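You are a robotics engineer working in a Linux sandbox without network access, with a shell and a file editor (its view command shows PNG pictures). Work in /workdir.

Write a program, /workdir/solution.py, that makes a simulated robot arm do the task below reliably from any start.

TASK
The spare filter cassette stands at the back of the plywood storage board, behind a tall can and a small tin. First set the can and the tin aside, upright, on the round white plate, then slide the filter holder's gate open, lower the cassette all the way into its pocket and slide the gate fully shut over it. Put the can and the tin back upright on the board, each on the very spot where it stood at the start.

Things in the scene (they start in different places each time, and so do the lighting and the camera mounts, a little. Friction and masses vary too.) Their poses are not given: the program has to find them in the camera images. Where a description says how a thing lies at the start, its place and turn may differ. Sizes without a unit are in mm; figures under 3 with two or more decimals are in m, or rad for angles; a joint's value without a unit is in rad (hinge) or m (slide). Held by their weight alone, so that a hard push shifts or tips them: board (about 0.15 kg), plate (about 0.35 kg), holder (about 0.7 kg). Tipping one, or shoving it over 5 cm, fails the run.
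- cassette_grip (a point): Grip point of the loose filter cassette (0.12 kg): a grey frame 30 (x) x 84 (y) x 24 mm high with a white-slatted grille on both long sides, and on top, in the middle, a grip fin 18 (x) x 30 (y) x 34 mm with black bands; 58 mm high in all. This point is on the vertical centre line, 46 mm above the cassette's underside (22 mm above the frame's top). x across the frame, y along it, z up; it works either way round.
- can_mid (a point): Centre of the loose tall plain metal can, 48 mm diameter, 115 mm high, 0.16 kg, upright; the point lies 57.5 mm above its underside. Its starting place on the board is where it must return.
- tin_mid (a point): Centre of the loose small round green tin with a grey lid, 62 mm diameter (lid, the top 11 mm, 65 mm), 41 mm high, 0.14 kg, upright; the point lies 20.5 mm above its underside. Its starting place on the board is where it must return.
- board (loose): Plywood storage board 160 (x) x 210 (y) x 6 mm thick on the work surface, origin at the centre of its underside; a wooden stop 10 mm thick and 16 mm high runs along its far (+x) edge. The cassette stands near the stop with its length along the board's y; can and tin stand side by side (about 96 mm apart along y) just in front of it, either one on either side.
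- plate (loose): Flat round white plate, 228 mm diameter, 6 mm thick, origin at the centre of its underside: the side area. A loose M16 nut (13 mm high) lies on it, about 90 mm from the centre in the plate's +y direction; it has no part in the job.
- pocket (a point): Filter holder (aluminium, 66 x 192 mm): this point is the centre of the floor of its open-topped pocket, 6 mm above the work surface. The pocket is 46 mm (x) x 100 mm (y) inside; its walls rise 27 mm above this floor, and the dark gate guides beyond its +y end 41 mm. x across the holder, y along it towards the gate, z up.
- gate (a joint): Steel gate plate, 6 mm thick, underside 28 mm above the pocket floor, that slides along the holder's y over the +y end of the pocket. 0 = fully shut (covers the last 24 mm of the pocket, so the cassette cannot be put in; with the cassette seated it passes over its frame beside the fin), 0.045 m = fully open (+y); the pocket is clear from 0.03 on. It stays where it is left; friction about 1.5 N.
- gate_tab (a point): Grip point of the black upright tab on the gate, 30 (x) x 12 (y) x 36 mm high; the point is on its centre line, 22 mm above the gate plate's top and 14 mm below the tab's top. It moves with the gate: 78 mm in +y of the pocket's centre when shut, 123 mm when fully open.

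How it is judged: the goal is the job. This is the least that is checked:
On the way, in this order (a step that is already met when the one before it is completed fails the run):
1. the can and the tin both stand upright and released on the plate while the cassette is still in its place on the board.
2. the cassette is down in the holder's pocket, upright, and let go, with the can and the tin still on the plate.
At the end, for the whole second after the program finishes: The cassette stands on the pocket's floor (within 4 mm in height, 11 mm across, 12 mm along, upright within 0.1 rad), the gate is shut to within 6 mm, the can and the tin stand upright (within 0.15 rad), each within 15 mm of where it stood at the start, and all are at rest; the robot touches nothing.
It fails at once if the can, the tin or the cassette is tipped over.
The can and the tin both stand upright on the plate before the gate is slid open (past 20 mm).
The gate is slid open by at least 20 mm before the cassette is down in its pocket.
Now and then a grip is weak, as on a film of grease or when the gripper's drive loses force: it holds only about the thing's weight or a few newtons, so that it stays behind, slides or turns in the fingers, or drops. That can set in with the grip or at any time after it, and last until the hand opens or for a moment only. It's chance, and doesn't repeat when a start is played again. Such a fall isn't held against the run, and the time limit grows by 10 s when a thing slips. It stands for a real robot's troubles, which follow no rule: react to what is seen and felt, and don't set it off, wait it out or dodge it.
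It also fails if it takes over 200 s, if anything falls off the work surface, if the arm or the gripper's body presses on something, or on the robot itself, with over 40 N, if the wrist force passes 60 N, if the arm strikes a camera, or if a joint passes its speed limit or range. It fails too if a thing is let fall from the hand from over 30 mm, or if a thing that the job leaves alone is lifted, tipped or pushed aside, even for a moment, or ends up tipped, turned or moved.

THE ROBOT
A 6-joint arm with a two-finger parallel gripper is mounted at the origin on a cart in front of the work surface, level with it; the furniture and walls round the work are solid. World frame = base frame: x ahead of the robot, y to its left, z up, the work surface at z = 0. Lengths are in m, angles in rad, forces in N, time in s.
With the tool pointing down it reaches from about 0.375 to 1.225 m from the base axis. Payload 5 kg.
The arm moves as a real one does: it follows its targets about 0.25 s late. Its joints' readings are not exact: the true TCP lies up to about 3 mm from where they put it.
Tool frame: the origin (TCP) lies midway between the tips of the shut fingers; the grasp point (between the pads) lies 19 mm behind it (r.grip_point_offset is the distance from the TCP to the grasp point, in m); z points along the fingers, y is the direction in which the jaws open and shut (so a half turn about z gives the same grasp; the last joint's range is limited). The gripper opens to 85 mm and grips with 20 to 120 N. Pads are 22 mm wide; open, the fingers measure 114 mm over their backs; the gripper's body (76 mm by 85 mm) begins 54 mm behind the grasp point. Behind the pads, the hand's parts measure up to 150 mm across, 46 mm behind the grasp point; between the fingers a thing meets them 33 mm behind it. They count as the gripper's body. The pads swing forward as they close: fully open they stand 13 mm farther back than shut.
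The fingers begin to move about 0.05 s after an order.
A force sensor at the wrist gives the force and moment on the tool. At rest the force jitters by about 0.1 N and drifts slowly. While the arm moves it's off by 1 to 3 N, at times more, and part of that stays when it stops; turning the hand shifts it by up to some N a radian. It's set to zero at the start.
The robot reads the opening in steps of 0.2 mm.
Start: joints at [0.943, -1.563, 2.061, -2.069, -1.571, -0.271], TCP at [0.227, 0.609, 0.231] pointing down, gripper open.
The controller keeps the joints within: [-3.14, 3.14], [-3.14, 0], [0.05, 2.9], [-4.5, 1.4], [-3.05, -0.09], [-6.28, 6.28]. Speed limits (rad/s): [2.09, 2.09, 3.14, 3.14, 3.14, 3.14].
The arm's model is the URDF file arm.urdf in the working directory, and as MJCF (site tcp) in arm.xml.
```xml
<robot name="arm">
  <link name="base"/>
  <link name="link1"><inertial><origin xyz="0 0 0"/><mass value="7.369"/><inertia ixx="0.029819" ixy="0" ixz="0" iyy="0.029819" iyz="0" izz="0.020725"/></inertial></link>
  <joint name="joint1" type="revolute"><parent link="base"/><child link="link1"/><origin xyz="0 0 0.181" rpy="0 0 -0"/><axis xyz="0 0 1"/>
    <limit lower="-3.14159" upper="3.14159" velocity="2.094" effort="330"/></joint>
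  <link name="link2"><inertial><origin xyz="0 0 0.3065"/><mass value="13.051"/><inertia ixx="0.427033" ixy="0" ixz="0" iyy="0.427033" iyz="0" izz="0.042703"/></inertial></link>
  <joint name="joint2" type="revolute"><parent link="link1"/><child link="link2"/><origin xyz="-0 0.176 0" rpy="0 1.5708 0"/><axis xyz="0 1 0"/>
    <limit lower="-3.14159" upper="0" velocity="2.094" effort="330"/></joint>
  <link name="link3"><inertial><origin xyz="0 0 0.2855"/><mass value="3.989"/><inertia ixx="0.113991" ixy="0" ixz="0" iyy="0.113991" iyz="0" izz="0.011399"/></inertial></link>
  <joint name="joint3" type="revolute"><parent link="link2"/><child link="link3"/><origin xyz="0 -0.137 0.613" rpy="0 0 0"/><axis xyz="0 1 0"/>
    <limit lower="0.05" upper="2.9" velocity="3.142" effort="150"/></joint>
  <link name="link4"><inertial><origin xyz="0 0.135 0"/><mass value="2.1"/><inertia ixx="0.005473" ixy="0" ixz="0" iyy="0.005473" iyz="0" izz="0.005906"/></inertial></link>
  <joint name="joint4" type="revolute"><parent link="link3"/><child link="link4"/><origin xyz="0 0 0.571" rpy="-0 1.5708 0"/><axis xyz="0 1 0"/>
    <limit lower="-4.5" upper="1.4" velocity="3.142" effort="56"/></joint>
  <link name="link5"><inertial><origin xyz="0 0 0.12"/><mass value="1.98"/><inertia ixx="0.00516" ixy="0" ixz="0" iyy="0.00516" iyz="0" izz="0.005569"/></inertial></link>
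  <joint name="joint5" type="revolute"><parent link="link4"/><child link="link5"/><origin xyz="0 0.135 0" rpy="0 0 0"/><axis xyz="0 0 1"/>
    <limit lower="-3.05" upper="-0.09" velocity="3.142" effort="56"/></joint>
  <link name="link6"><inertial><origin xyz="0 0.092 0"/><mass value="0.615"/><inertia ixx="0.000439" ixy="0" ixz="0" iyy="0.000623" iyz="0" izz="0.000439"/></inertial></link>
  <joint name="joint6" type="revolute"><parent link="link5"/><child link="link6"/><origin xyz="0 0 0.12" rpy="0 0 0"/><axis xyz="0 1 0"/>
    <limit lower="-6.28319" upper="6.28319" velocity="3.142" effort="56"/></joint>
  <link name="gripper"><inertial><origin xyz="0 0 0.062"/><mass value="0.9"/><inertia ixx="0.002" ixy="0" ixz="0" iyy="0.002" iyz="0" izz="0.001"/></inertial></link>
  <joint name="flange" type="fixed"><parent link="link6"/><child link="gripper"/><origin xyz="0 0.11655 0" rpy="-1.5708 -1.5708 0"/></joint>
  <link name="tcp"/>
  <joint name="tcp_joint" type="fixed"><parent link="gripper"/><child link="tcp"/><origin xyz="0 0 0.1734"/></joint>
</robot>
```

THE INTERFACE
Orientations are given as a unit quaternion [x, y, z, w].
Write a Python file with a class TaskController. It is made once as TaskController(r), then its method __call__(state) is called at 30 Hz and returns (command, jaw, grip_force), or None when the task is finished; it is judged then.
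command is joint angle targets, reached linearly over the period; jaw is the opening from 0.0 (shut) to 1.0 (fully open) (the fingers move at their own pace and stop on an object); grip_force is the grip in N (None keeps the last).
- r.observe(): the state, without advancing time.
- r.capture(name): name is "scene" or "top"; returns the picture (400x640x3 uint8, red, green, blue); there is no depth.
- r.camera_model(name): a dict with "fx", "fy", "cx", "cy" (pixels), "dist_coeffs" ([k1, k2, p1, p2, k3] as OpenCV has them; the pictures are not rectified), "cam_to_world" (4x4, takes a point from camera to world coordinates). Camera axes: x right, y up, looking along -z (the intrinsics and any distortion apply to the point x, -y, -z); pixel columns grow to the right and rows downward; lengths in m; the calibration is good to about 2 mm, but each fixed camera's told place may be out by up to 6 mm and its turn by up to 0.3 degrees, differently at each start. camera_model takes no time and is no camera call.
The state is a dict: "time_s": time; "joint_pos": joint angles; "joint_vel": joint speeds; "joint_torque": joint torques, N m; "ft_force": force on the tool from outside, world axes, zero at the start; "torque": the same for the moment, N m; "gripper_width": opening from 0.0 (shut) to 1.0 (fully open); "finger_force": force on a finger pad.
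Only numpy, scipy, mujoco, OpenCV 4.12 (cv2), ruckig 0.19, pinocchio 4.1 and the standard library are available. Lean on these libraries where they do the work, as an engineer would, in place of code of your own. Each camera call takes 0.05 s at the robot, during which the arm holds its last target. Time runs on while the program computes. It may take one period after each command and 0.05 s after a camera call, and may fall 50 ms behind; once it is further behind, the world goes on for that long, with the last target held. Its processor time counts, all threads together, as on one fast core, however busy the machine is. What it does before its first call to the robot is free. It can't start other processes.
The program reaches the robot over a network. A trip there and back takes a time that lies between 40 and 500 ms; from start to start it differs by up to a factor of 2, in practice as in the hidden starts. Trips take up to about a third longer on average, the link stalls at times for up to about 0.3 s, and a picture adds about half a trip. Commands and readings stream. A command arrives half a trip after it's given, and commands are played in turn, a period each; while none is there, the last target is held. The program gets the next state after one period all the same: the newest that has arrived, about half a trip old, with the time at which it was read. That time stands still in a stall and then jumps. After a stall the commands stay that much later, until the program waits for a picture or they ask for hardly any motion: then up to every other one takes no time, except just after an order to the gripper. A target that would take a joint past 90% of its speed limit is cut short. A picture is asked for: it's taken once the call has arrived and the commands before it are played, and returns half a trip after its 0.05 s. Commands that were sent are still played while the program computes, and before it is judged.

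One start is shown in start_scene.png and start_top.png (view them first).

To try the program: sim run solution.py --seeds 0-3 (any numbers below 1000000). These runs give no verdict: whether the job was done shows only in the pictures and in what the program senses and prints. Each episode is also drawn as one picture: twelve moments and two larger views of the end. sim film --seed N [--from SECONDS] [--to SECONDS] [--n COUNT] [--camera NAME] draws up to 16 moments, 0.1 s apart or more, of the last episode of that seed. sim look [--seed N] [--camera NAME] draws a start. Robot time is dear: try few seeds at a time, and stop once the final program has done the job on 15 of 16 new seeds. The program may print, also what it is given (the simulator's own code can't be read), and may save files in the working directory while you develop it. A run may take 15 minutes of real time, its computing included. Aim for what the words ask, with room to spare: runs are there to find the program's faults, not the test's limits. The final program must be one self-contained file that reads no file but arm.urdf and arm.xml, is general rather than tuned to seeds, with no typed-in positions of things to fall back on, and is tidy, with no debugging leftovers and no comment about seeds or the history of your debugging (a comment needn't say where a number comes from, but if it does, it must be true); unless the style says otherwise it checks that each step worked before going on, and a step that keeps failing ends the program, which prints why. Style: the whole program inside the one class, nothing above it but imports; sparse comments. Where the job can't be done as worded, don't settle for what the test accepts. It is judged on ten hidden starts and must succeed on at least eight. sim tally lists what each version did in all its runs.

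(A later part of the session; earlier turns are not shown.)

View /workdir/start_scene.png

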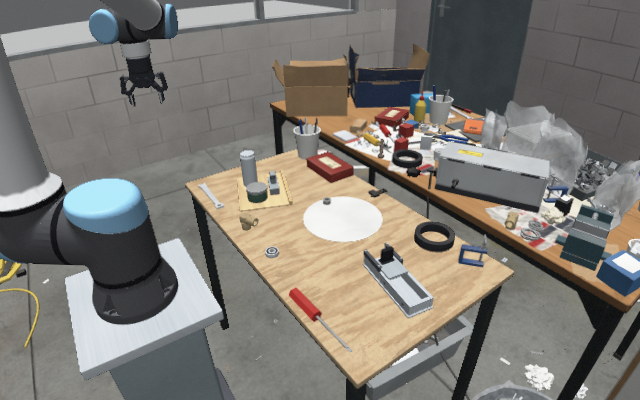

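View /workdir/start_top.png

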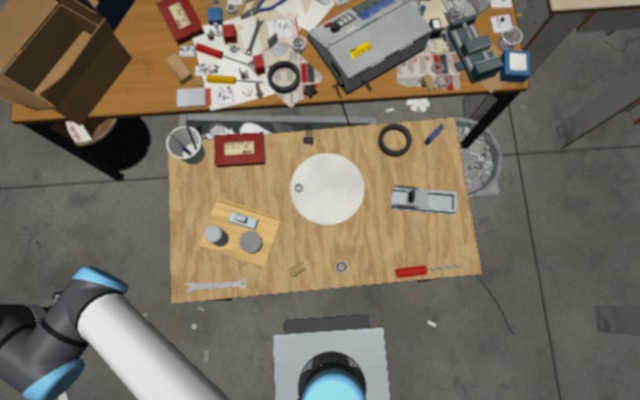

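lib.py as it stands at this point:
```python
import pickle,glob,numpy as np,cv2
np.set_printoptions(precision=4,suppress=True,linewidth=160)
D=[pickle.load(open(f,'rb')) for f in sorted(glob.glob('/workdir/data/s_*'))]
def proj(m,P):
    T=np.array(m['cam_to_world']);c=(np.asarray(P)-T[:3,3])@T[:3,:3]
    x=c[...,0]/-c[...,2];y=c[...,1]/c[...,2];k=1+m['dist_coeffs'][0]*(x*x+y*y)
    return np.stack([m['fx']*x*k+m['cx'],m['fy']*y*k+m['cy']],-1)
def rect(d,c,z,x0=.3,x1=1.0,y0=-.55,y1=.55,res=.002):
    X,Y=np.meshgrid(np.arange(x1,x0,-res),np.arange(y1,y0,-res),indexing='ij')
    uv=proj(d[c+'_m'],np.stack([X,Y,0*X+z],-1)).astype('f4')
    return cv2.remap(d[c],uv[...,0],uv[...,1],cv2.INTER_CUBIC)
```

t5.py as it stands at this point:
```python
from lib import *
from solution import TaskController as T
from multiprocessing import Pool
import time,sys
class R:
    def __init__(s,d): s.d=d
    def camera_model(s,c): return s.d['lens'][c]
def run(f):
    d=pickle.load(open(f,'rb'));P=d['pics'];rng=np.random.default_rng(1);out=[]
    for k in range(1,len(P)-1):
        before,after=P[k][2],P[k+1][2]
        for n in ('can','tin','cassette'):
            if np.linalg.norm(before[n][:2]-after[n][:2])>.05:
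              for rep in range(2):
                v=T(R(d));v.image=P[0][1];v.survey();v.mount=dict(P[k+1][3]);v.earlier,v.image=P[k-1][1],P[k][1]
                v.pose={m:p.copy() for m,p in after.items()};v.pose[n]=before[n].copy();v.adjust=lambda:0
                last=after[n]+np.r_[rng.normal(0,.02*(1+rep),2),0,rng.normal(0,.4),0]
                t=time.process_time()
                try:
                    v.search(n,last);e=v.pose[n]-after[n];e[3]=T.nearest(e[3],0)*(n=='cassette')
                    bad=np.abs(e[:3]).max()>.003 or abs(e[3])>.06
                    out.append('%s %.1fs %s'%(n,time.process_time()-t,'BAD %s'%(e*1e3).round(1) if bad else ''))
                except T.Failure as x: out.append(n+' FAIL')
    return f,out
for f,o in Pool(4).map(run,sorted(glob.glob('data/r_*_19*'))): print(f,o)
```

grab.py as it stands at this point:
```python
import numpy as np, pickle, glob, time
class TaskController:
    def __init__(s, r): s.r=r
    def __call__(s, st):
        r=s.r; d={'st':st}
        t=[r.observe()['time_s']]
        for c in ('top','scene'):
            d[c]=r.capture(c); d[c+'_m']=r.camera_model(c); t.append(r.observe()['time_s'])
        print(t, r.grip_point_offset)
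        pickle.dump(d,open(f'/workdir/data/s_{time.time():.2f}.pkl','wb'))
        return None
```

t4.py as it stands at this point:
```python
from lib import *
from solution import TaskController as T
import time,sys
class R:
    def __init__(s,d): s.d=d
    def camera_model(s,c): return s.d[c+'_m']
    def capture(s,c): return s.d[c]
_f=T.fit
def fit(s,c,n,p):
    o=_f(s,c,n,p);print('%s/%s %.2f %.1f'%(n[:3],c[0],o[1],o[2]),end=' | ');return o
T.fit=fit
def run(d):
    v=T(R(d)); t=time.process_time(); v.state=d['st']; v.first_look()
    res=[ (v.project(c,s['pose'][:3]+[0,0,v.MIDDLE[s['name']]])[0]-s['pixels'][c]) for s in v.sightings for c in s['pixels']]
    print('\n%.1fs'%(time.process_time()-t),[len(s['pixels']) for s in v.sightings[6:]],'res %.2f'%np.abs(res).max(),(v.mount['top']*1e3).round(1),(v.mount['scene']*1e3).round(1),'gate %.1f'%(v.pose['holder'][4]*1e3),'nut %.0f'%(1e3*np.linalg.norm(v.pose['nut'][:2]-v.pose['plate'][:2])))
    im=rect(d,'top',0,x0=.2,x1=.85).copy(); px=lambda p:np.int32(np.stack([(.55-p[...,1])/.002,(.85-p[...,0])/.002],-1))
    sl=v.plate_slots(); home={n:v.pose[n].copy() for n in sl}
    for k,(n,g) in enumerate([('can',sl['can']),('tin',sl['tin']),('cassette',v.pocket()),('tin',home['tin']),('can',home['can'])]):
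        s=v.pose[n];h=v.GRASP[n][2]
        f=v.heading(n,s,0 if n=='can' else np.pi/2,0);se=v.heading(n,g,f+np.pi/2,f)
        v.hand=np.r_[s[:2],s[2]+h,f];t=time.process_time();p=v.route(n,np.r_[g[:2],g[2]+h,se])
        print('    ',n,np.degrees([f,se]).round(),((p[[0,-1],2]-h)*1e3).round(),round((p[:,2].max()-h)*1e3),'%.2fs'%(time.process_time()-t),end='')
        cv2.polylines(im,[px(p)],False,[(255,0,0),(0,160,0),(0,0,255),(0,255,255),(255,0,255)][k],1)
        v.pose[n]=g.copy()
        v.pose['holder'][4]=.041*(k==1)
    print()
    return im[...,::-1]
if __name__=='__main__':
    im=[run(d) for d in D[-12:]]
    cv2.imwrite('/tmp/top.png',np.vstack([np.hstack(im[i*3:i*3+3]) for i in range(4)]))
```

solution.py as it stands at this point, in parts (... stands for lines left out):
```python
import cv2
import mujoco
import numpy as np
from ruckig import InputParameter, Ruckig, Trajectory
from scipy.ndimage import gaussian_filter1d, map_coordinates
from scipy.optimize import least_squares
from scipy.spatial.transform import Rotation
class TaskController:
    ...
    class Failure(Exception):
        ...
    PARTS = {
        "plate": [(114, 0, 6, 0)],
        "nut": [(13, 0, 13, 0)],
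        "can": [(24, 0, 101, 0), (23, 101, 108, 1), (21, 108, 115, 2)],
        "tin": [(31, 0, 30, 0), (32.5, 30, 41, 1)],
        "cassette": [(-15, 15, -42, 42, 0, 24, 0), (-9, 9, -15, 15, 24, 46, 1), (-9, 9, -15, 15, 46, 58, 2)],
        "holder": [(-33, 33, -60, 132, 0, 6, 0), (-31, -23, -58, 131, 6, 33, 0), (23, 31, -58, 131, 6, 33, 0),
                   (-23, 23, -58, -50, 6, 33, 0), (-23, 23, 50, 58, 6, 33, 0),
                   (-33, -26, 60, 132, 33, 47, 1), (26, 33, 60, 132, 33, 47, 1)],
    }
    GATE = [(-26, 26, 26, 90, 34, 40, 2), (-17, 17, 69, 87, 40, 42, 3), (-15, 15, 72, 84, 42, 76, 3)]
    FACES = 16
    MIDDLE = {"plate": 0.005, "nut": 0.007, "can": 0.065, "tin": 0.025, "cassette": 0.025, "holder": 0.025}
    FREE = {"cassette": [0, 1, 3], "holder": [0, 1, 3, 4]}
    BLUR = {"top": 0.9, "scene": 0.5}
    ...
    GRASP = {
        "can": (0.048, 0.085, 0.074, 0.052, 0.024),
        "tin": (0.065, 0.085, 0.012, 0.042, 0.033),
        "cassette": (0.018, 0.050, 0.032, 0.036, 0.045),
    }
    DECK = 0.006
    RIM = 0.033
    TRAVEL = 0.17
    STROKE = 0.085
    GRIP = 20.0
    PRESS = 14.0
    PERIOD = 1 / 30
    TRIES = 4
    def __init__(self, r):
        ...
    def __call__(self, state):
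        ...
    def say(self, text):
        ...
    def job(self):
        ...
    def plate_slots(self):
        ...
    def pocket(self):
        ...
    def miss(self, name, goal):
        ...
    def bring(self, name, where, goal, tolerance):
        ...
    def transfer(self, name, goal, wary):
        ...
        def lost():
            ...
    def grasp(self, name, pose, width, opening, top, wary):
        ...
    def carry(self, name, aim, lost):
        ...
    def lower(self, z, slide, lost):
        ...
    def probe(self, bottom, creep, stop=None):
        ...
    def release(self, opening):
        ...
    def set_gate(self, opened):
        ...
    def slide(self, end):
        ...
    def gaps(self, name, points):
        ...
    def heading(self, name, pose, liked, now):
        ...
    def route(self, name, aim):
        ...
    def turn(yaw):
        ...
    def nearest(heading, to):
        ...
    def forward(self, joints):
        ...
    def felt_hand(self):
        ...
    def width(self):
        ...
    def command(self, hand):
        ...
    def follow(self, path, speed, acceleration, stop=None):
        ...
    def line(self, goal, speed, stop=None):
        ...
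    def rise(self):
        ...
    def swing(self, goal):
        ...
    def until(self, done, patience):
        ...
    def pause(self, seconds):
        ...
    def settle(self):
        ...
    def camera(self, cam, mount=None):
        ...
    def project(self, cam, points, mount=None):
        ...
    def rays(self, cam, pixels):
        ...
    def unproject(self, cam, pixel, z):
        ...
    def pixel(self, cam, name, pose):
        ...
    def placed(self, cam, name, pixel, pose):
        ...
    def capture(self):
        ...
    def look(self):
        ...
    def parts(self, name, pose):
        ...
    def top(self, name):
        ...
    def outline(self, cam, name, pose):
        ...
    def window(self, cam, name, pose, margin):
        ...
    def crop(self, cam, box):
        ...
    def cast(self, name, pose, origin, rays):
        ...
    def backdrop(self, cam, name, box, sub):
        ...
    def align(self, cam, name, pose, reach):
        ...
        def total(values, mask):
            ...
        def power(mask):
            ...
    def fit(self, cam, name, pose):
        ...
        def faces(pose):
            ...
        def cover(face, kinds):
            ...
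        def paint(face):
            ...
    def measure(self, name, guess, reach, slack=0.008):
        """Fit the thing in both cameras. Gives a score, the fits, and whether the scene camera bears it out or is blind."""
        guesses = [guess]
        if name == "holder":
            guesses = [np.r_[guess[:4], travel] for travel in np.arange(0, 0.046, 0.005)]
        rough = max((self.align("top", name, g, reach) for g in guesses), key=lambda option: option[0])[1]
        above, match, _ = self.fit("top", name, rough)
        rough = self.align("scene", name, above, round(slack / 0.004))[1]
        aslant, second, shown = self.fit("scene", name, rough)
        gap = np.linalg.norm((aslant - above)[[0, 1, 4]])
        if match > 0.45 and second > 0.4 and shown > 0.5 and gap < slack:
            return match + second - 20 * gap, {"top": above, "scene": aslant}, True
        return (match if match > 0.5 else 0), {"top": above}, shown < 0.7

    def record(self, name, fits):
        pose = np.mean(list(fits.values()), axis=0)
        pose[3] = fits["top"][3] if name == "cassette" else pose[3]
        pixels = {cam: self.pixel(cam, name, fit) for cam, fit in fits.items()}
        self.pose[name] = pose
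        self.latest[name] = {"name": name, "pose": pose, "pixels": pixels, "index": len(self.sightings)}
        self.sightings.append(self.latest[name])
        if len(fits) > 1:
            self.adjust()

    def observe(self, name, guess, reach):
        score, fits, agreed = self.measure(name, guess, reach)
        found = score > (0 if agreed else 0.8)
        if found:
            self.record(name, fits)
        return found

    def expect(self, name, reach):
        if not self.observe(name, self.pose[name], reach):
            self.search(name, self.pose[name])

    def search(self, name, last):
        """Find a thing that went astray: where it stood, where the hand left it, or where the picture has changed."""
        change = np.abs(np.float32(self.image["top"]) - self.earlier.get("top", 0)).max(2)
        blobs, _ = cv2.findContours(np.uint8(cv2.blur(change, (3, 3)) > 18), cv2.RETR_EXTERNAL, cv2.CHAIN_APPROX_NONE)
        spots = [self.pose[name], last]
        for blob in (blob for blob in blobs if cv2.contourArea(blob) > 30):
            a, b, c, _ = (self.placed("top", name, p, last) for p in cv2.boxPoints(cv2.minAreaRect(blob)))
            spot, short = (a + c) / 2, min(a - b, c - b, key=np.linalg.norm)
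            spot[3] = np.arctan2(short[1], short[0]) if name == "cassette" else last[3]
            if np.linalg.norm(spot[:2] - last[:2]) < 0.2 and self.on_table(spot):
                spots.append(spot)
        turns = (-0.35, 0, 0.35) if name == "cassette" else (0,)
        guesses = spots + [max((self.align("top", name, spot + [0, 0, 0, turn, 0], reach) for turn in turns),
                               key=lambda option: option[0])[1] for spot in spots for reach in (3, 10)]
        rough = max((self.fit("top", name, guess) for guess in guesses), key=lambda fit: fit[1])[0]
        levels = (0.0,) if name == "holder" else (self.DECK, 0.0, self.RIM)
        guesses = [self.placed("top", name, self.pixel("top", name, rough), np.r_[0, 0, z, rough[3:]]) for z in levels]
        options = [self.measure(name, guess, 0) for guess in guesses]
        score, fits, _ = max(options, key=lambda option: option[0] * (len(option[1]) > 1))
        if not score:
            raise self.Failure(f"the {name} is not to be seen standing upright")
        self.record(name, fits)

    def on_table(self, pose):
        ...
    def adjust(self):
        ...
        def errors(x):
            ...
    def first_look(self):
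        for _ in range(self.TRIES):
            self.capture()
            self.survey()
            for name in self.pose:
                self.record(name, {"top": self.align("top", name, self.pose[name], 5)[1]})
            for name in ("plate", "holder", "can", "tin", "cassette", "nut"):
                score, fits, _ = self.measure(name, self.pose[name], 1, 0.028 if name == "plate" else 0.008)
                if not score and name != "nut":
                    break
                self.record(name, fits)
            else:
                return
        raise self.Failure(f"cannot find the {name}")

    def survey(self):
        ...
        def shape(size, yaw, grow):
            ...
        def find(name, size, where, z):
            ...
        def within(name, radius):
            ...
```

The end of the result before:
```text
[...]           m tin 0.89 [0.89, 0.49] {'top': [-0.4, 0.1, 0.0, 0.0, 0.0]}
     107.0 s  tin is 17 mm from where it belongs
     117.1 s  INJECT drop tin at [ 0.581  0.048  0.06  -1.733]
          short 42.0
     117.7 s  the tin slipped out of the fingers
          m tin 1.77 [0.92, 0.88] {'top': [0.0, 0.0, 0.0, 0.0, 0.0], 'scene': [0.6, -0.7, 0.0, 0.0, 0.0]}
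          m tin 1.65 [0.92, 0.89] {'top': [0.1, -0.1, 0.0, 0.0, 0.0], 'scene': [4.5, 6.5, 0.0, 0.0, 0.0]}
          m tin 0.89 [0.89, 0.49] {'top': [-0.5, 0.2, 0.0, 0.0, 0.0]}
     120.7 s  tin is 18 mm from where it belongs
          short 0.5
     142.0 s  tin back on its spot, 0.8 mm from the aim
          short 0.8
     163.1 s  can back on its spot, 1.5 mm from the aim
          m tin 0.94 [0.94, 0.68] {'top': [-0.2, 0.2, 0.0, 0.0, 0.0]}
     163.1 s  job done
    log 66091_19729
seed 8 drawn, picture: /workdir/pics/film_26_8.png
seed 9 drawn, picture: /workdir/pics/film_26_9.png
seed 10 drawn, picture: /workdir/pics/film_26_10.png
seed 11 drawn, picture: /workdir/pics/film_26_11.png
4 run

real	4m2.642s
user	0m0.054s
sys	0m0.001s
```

```bash
cd /workdir; python - <<'E'
from lib import *
import glob
rows=[]
for t in ('10572_19729',):
    d=pickle.load(open(glob.glob(f'data/r_{t}*')[0],'rb'))
    p=d['pics'][1][2]
    for c in ('top','scene'):
        u,v=proj(d['lens'][c],p['holder'][:3]+[0,.02,.03]).astype(int)
        rows.append(np.hstack([cv2.resize(x[1][c][v-30:v+30,u-45:u+45,::-1],None,fx=7,fy=7,interpolation=cv2.INTER_CUBIC) for x in d['pics'][4:7]]))
    print([(x[2]['holder'],x[2]['cassette']) for x in d['pics'][5:8]])
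cv2.imwrite('/tmp/b.png',np.vstack(rows))
E
```

View /tmp/b.png

View /workdir/pics/film_26_8.png

```text
[(array([ 0.5095,  0.2651,  0.    , -0.1295,  0.0397]), array([ 0.6   ,  0.005 ,  0.006 , -0.1894,  0.    ])), (array([ 0.5094,  0.2647,  0.    , -0.1293,  0.0401]), array([ 0.5131,  0.2745,  0.006 , -0.1234,  0.    ])), (array([ 0.5088,  0.2566,  0.    , -0.1372,  0.0076]), array([ 0.5132,  0.2745,  0.006 , -0.1234,  0.    ]))]
```

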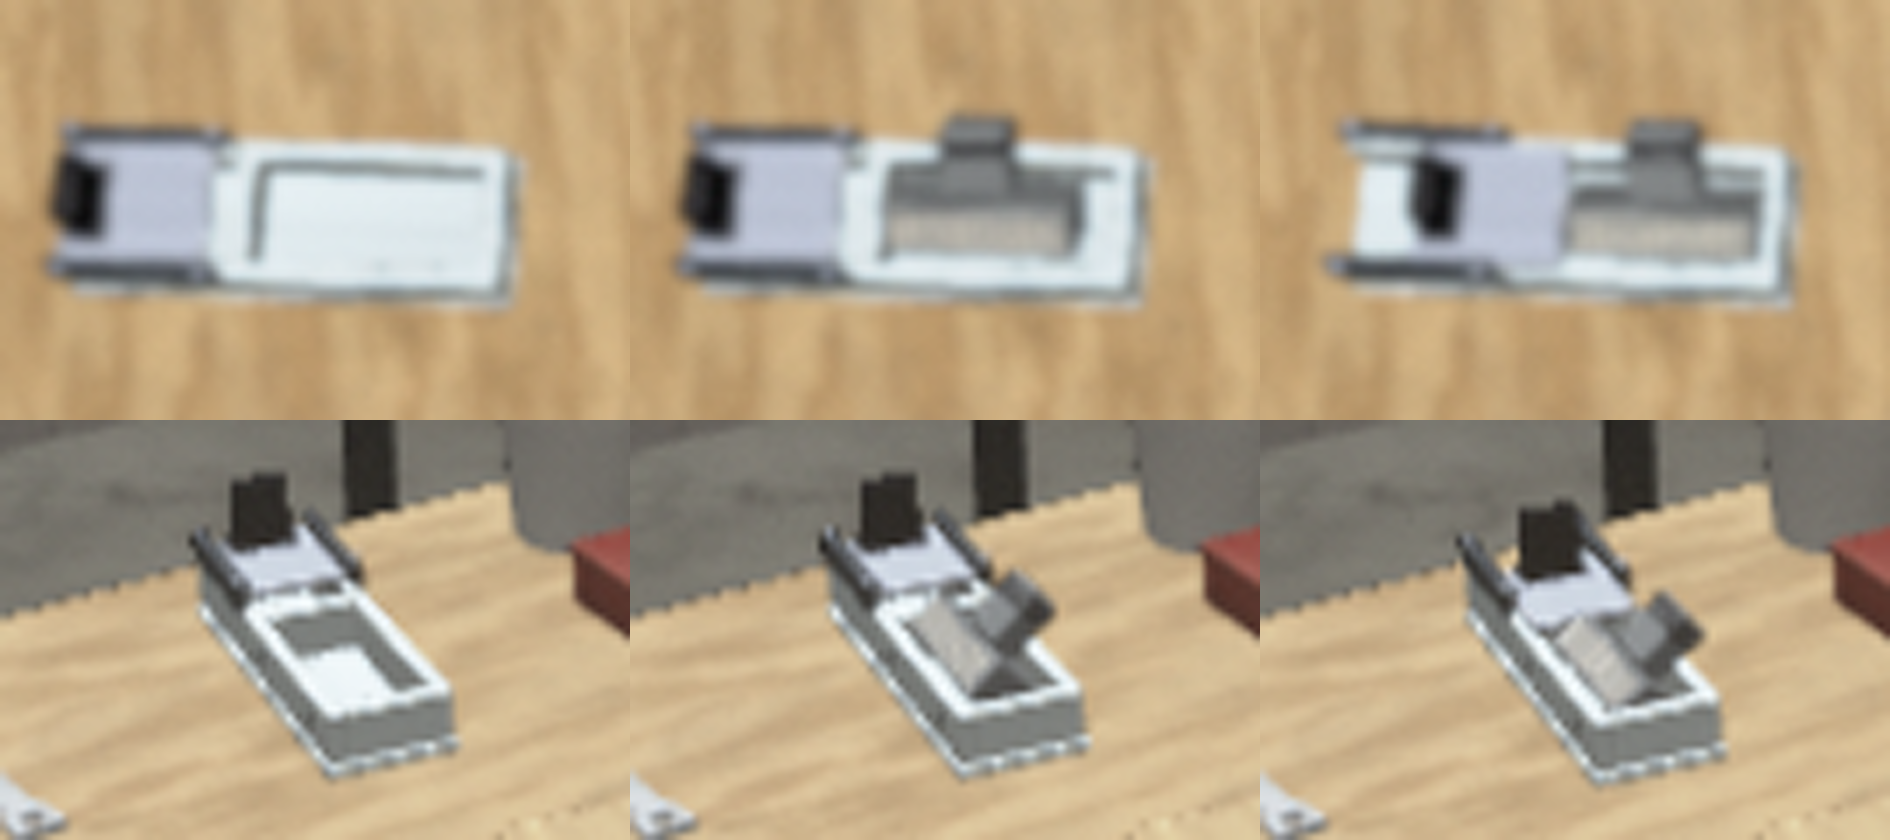

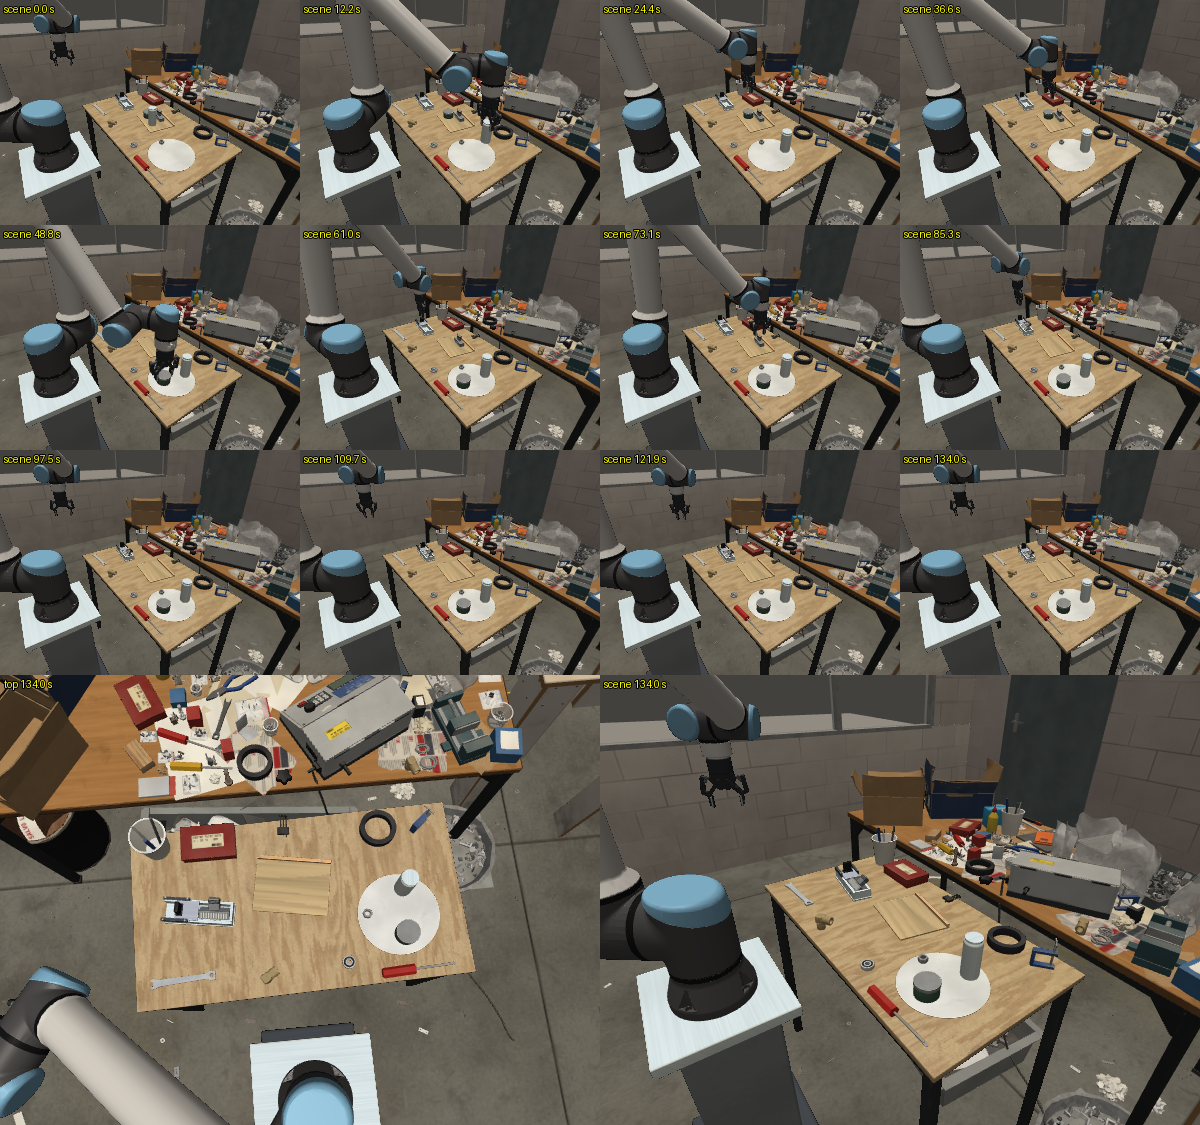

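```bash
cd /workdir; cat > t6.py <<'E'
from lib import *
from solution import TaskController as T
from multiprocessing import Pool
class R:
    def __init__(s,d): s.d=d
    def camera_model(s,c): return s.d['lens'][c]
def run(f):
    d=pickle.load(open(f,'rb'));P=d['pics'];out=[]
    for k in range(1,len(P)):
        po=P[min(k+1,len(P)-1)][2]
        if np.linalg.norm(po['cassette'][:2]-po['holder'][:2])<.02:
            v=T(R(d));v.mount=dict(P[k][3]);v.image=P[k][1];v.pose={m:p.copy() for m,p in po.items()}
            if k==len(P)-1: v.pose['can']=[s for s in d['sight'] if s['name']=='can'][-1]['pose']
            a=v.fit('top','cassette',v.align('top','cassette',po['cassette'],3)[1]);b=v.fit('scene','cassette',v.align('scene','cassette',a[0],2)[1])
            out.append('%.2f %.2f sh%.2f g%.0f'%(a[1],b[1],b[2],1e3*np.linalg.norm((a[0]-b[0])[:2])))
    return f,out
for f,o in Pool(4).map(run,sorted(glob.glob('data/r_*'))): print(f[7:18],' | '.join(o))
E
OMP_NUM_THREADS=1 python t6.py
```

```text
02332_19730 0.76 0.74 sh0.65 g1 | 0.74 0.74 sh0.62 g1 | 0.75 0.75 sh0.63 g1 | 0.75 0.74 sh0.62 g1
09219_19025 0.78 0.67 sh0.73 g2 | 0.79 0.75 sh0.71 g1 | 0.77 0.68 sh0.70 g2 | 0.79 0.75 sh0.71 g1
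10572_19729 0.64 0.36 sh0.70 g5 | 0.31 0.30 sh0.68 g7
1799218668. 0.78 0.69 sh0.63 g2 | 0.71 0.73 sh0.60 g1 | 0.72 0.73 sh0.59 g1 | 0.71 0.73 sh0.60 g1
23384_19730 0.71 0.69 sh0.71 g2 | 0.72 0.71 sh0.68 g1 | 0.72 0.71 sh0.68 g1 | 0.72 0.72 sh0.68 g1 | 0.72 0.72 sh0.68 g1
34256_19025 0.72 0.56 sh0.65 g2 | 0.71 0.61 sh0.67 g1 | 0.70 0.61 sh0.67 g1 | 0.70 0.61 sh0.67 g1
34256_19301 0.72 0.59 sh0.66 g2 | 0.71 0.63 sh0.67 g1 | 0.70 0.62 sh0.67 g1 | 0.71 0.63 sh0.67 g1
40553_19025 0.72 0.67 sh0.64 g2 | 0.63 0.71 sh0.62 g2 | 0.62 0.69 sh0.61 g2 | 0.62 0.71 sh0.62 g1
56179_19025 
56179_19301 0.78 0.78 sh0.76 g1 | 0.71 0.77 sh0.69 g0 | 0.71 0.77 sh0.69 g1 | 0.71 0.77 sh0.69 g0
57168_19301 0.66 0.68 sh0.66 g1 | 0.64 0.67 sh0.63 g1 | 0.61 0.69 sh0.64 g1 | 0.64 0.57 sh0.44 g1
66091_19729 0.81 0.63 sh0.63 g1 | 0.78 0.71 sh0.63 g1 | 0.79 0.71 sh0.63 g1 | 0.79 0.71 sh0.63 g1 | 0.80 0.71 sh0.62 g1 | 0.78 0.71 sh0.63 g1
73185_19301 0.70 0.58 sh0.58 g1 | 0.74 0.64 sh0.57 g0 | 0.72 0.63 sh0.57 g0 | 0.73 0.64 sh0.57 g0
```

```bash
cd /workdir; python - <<'E'
s=open('solution.py').read()
def rep(a,b):
    global s
    assert s.count(a)==1,(s.count(a),a)
    s=s.replace(a,b)
def between(a,b,new):
    global s
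    i=s.index(a);j=s.index(b,i);s=s[:i]+new+s[j:]
between('        if match > 0.45 and second','    def record(','''        if min(match, second) > 0.45 and gap < slack:
            return match + second - 20 * gap, {"top": above, "scene": aslant} if shown > 0.5 else {"top": above}
        return (0.5 if match > (0.8 if shown > 0.4 else 0.55) else 0), {"top": above}

''')
rep("Gives a score, the fits, and whether the scene camera bears it out or is blind.","Gives a score, zero if it is not standing there, and the usable fits.")
between("        score, fits, agreed =","    def expect(",'''        score, fits = self.measure(name, guess, reach)
        if score:
            self.record(name, fits)
        return score > 0

''')
rep("score, fits, _ = self.measure(name, self.pose[name], 1,","score, fits = self.measure(name, self.pose[name], 1,")
rep('''        options = [self.measure(name, guess, 0) for guess in guesses]
        score, fits, _ = max(options, key=lambda option: option[0] * (len(option[1]) > 1))
''','''        score, fits = max((self.measure(name, guess, 0) for guess in guesses), key=lambda option: option[0])
''')
open('solution.py','w').write(s)
s=open('grab.py').read().replace("{time.time():.2f}","{time.time():.2f}_{int(d[\"top\"].sum())}").replace("print(t, r.grip_point_offset)","pass")
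open('grab.py','w').write(s)
E
sim run grab.py --seeds 100-139 | tail -1; cat > t7.py <<'E'
import t4,io,contextlib
from t4 import *
from multiprocessing import Pool
def go(i):
    b=io.StringIO()
    with contextlib.redirect_stdout(b):
        try: im=run(D[i])
        except Exception as e: print('FAIL',e); im=rect(D[i],'top',0,x0=.2,x1=.85)[...,::-1]
    return b.getvalue(),im
o=Pool(4).map(go,range(12,len(D)))
import re
for t,_ in o:
    L=t.split('\n'); tops=re.findall(r'/t ([-\d.]+)',t)[:5]; sc=re.findall(r'/s ([-\d.]+)',t)[:5]
    print(min(tops),min(sc),L[1][:30] if len(L)>1 else '',re.findall(r'gate.*',t),re.findall(r'\] (\d+) ',L[2] if len(L)>2 else ''),'FAIL' in t)
im=[cv2.resize(x[1],None,fx=.7,fy=.7,interpolation=cv2.INTER_AREA) for x in o]
cv2.imwrite('/tmp/top.png',np.vstack([np.hstack(im[i*5:i*5+5]) for i in range(8)]))
E
OMP_NUM_THREADS=1 python t7.py; OMP_NUM_THREADS=1 python t5.py | grep -o "[a-z]* [0-9.]*s BAD[^']*\|[a-z]* FAIL"
```

View /tmp/top.png

```text
40 run
0.87 0.51 2.6s [2, 2, 2, 2, 1, 2] res 0. ['gate 3.2 nut 90'] ['94', '67', '64', '48', '94'] False
0.88 0.80 2.5s [2, 2, 2, 2, 2, 2] res 0. ['gate 2.0 nut 88'] ['58', '48', '78', '48', '58'] False
0.84 0.74 2.0s [2, 2, 2, 2, 2, 2] res 0. ['gate 1.1 nut 86'] ['58', '67', '78', '48', '58'] False
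0.85 0.71 3.0s [2, 2, 2, 2, 2, 2] res 0. ['gate 0.7 nut 86'] ['94', '70', '78', '70', '94'] False
0.86 0.78 3.0s [2, 2, 2, 2, 2, 2] res 0. ['gate -0.8 nut 89'] ['66', '67', '64', '56', '58'] False
0.88 0.67 3.2s [2, 2, 2, 2, 1, 2] res 0. ['gate 1.2 nut 88'] ['58', '48', '78', '48', '58'] False
0.88 0.49 2.8s [2, 2, 2, 2, 1, 2] res 0. ['gate 0.3 nut 87'] ['111', '70', '64', '70', '94'] False
0.88 0.73 2.9s [2, 2, 2, 2, 1, 2] res 0. ['gate 3.4 nut 88'] ['111', '67', '78', '48', '58'] False
0.86 0.55 3.0s [2, 2, 2, 2, 1, 2] res 0. ['gate 1.7 nut 92'] ['94', '67', '64', '48', '58'] False
0.79 0.76 3.0s [2, 2, 2, 2, 2, 2] res 0. ['gate 3.4 nut 90'] ['58', '67', '64', '48', '58'] False
0.85 0.80 2.2s [2, 2, 2, 2, 2, 2] res 0. ['gate 0.9 nut 92'] ['58', '48', '78', '48', '58'] False
0.74 0.53 2.4s [2, 2, 2, 2, 1, 2] res 0. ['gate 2.4 nut 86'] ['111', '67', '78', '48', '58'] False
0.83 0.79 2.1s [2, 2, 2, 2, 2, 2] res 0. ['gate 1.5 nut 89'] ['93', '48', '64', '48', '66'] False
0.83 0.77 2.1s [2, 2, 2, 2, 2, 2] res 0. ['gate 4.8 nut 90'] ['80', '67', '78', '48', '80'] False
0.88 0.73 2.2s [2, 2, 2, 1, 2, 2] res 0. ['gate -0.3 nut 87'] ['58', '67', '78', '48', '58'] False
0.83 0.78 2.3s [2, 2, 2, 1, 2, 2] res 0. ['gate 1.7 nut 90'] ['58', '82', '64', '56', '58'] False
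0.88 0.78 2.4s [2, 2, 2, 2, 2, 2] res 0. ['gate 3.7 nut 90'] ['58', '67', '64', '48', '58'] False
0.87 0.65 2.1s [2, 2, 2, 2, 1, 2] res 0. ['gate 0.7 nut 92'] ['111', '67', '64', '48', '80'] False
0.87 0.80 2.9s [2, 2, 2, 2, 2, 2] res 0. ['gate 3.3 nut 90'] ['111', '67', '78', '48', '58'] False
0.87 0.72 2.9s [2, 2, 2, 2, 2, 2] res 0. ['gate 1.6 nut 92'] ['58', '48', '78', '48', '58'] False
0.86 0.56 2.7s [2, 2, 2, 2, 1, 2] res 0. ['gate 1.3 nut 91'] ['58', '67', '78', '48', '58'] False
0.88 0.77 3.4s [2, 2, 2, 2, 2, 2] res 0. ['gate 1.5 nut 92'] ['58', '67', '78', '48', '58'] False
0.83 0.79 2.1s [2, 2, 2, 2, 2, 2] res 0. ['gate 1.5 nut 90'] ['58', '67', '78', '48', '58'] False
0.88 0.61 1.8s [2, 2, 2, 2, 1, 2] res 0. ['gate 1.6 nut 90'] ['58', '67', '78', '48', '58'] False
0.88 0.80 2.2s [2, 2, 2, 2, 2, 2] res 0. ['gate 3.3 nut 88'] ['111', '48', '144', '48', '58'] False
0.88 0.74 2.0s [2, 2, 2, 2, 2, 2] res 0. ['gate 5.1 nut 89'] ['111', '67', '107', '48', '66'] False
0.88 0.52 2.0s [2, 1, 2, 2, 1, 2] res 0. ['gate 2.7 nut 91'] ['58', '67', '64', '56', '58'] False
0.88 0.60 2.2s [2, 2, 2, 2, 1, 2] res 0. ['gate 5.3 nut 88'] ['111', '67', '97', '48', '58'] False
0.84 0.65 2.3s [2, 2, 2, 1, 2, 2] res 0. ['gate 5.3 nut 94'] ['58', '67', '106', '48', '58'] False
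0.86 0.57 2.0s [2, 2, 2, 2, 1, 2] res 0. ['gate 0.3 nut 87'] ['94', '67', '64', '48', '58'] False
0.85 0.48 2.1s [2, 2, 2, 2, 1, 2] res 0. ['gate 2.5 nut 86'] ['58', '67', '64', '56', '58'] False
0.85 0.77 2.0s [2, 2, 2, 2, 2, 2] res 0. ['gate 1.5 nut 90'] ['58', '67', '78', '48', '58'] False
0.79 0.65 2.4s [2, 2, 2, 2, 2, 2] res 0. ['gate 2.8 nut 87'] ['77', '67', '78', '48', '58'] False
0.88 0.70 2.8s [2, 2, 2, 2, 2, 2] res 0. ['gate 1.7 nut 93'] ['111', '67', '107', '48', '58'] False
0.81 0.81 2.2s [2, 2, 2, 2, 2, 2] res 0. ['gate 2.2 nut 90'] ['111', '67', '78', '48', '94'] False
0.89 0.56 2.5s [2, 2, 2, 2, 1, 2] res 0. ['gate 4.6 nut 91'] ['94', '48', '78', '48', '58'] False
0.83 0.78 2.9s [2, 2, 2, 2, 2, 2] res 0. ['gate 4.2 nut 88'] ['94', '67', '107', '48', '58'] False
0.87 0.75 2.8s [2, 2, 2, 2, 2, 2] res 0. ['gate 0.1 nut 86'] ['58', '67', '64', '56', '58'] False
0.85 0.76 3.0s [2, 2, 2, 2, 2, 2] res 0. ['gate 4.0 nut 94'] ['58', '67', '64', '48', '58'] False
0.89 0.80 2.4s [2, 2, 2, 2, 2, 2] res 0. ['gate 1.2 nut 86'] ['58', '67', '78', '48', '58'] False
can FAIL
tin 0.6s BAD [ 1.5  2.3 -6.   0.   0. ]
tin 0.5s BAD [ 0.8  1.5 -6.   0.   0. ]
cassette FAIL
cassette FAIL
```

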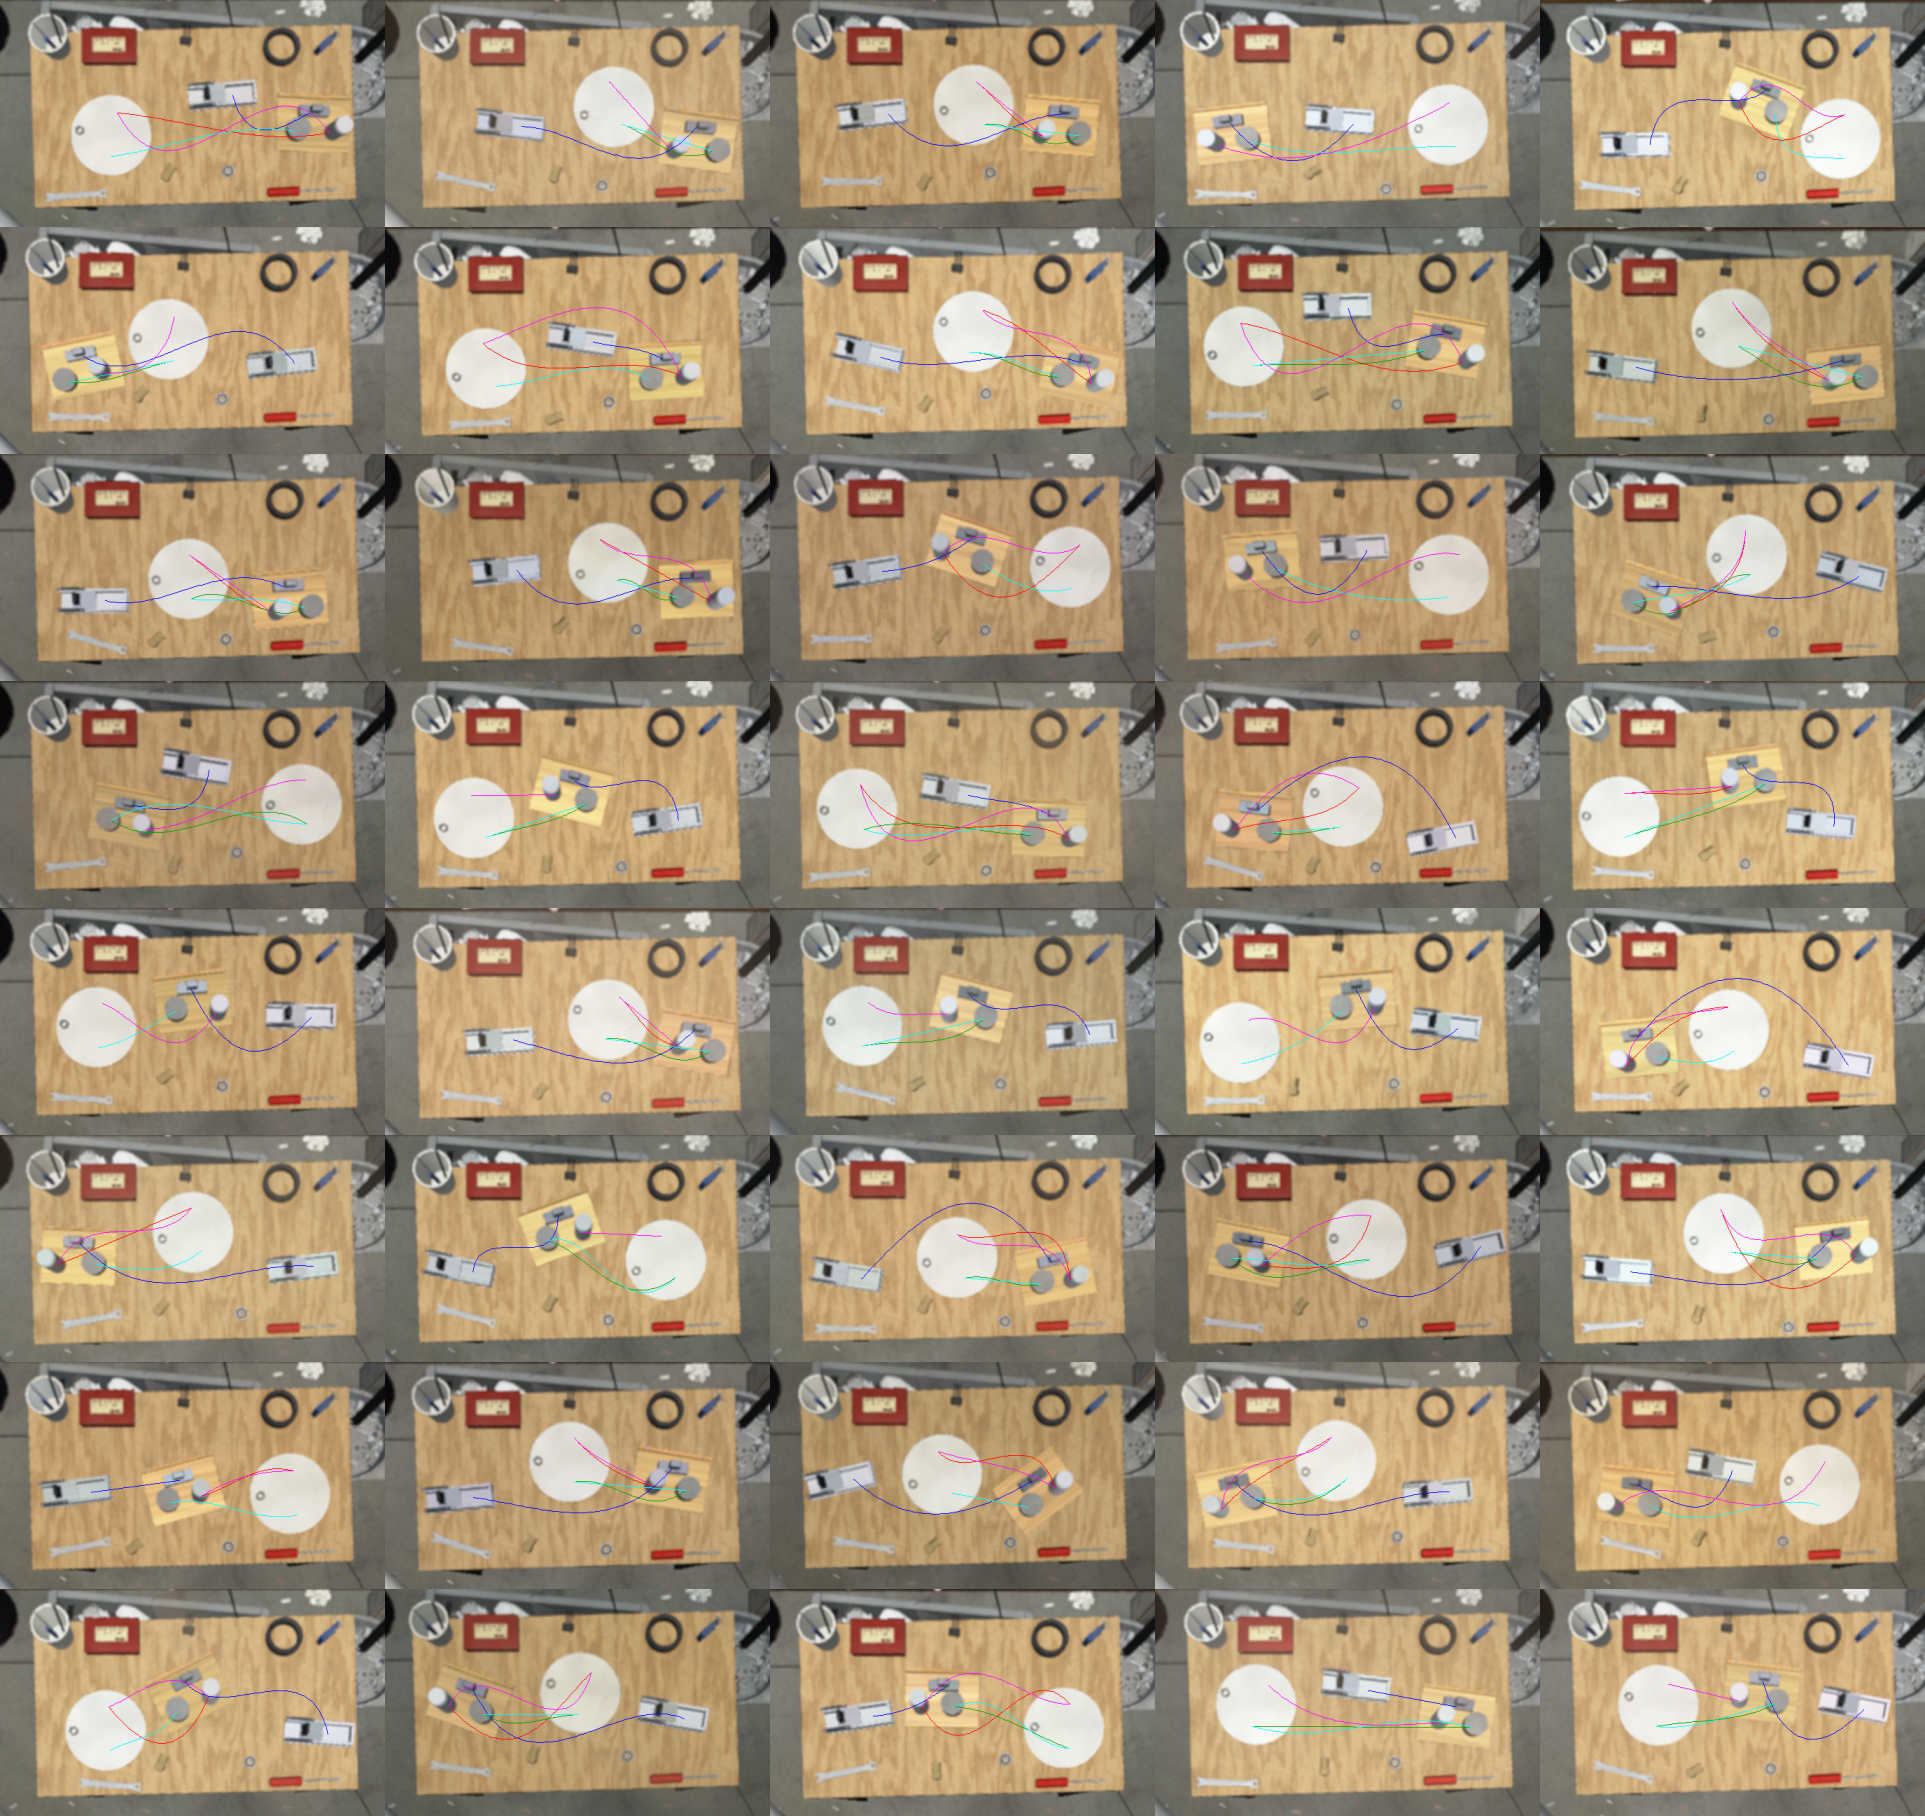

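```bash
cd /workdir; cat > t8.py <<'E'
from t4 import *
_f=T.fit
def fit(s,c,n,p):
    o=_f(s,c,n,p); print(o[0]); return o
T.fit=fit
run(D[12+26])
d=D[38];cv2.imwrite('/tmp/a.png',cv2.resize(d['scene'][120:330,170:480,::-1],None,fx=4,fy=4,interpolation=2))
E
python t8.py | head -12;  OMP_NUM_THREADS=1 python t5.py | grep "can FAIL"
```

View /tmp/a.png

```text
pla/t 0.88 1.0 | [ 0.4924 -0.2502  0.      0.      0.    ]
pla/s 0.88 1.0 | [ 0.498  -0.2451  0.      0.      0.    ]
hol/t 0.92 1.0 | [ 0.459   0.299   0.     -0.2002  0.0027]
hol/s 0.87 1.0 | [ 0.463   0.3066  0.     -0.2021  0.0028]
can/t 0.92 1.0 | [ 0.5725 -0.0129  0.006   0.      0.    ]
can/s 0.78 1.0 | [ 0.5764 -0.0062  0.006   0.      0.    ]
tin/t 0.92 1.0 | [0.5472 0.0845 0.006  0.     0.    ]
tin/s 0.82 1.0 | [0.5503 0.0861 0.006  0.     0.    ]
cas/t 0.88 1.0 | [0.6163 0.0549 0.006  0.3141 0.    ]
cas/s 0.52 0.2 | [0.6173 0.0566 0.006  0.29   0.    ]
nut/t 0.68 1.0 | [ 0.4612 -0.1664  0.006   0.      0.    ]
nut/s 0.71 1.0 | [ 0.4617 -0.164   0.006   0.      0.    ]
data/r_02332_19730.pkl ['can 1.0s ', 'can FAIL', 'tin 0.7s ', 'tin 0.6s BAD [ 1.5  2.3 -6.   0.   0. ]', 'cassette 1.2s ', 'cassette 1.5s ', 'cassette 1.4s ', 'cassette 1.5s ', 'tin 0.5s ', 'tin 0.6s ']
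```

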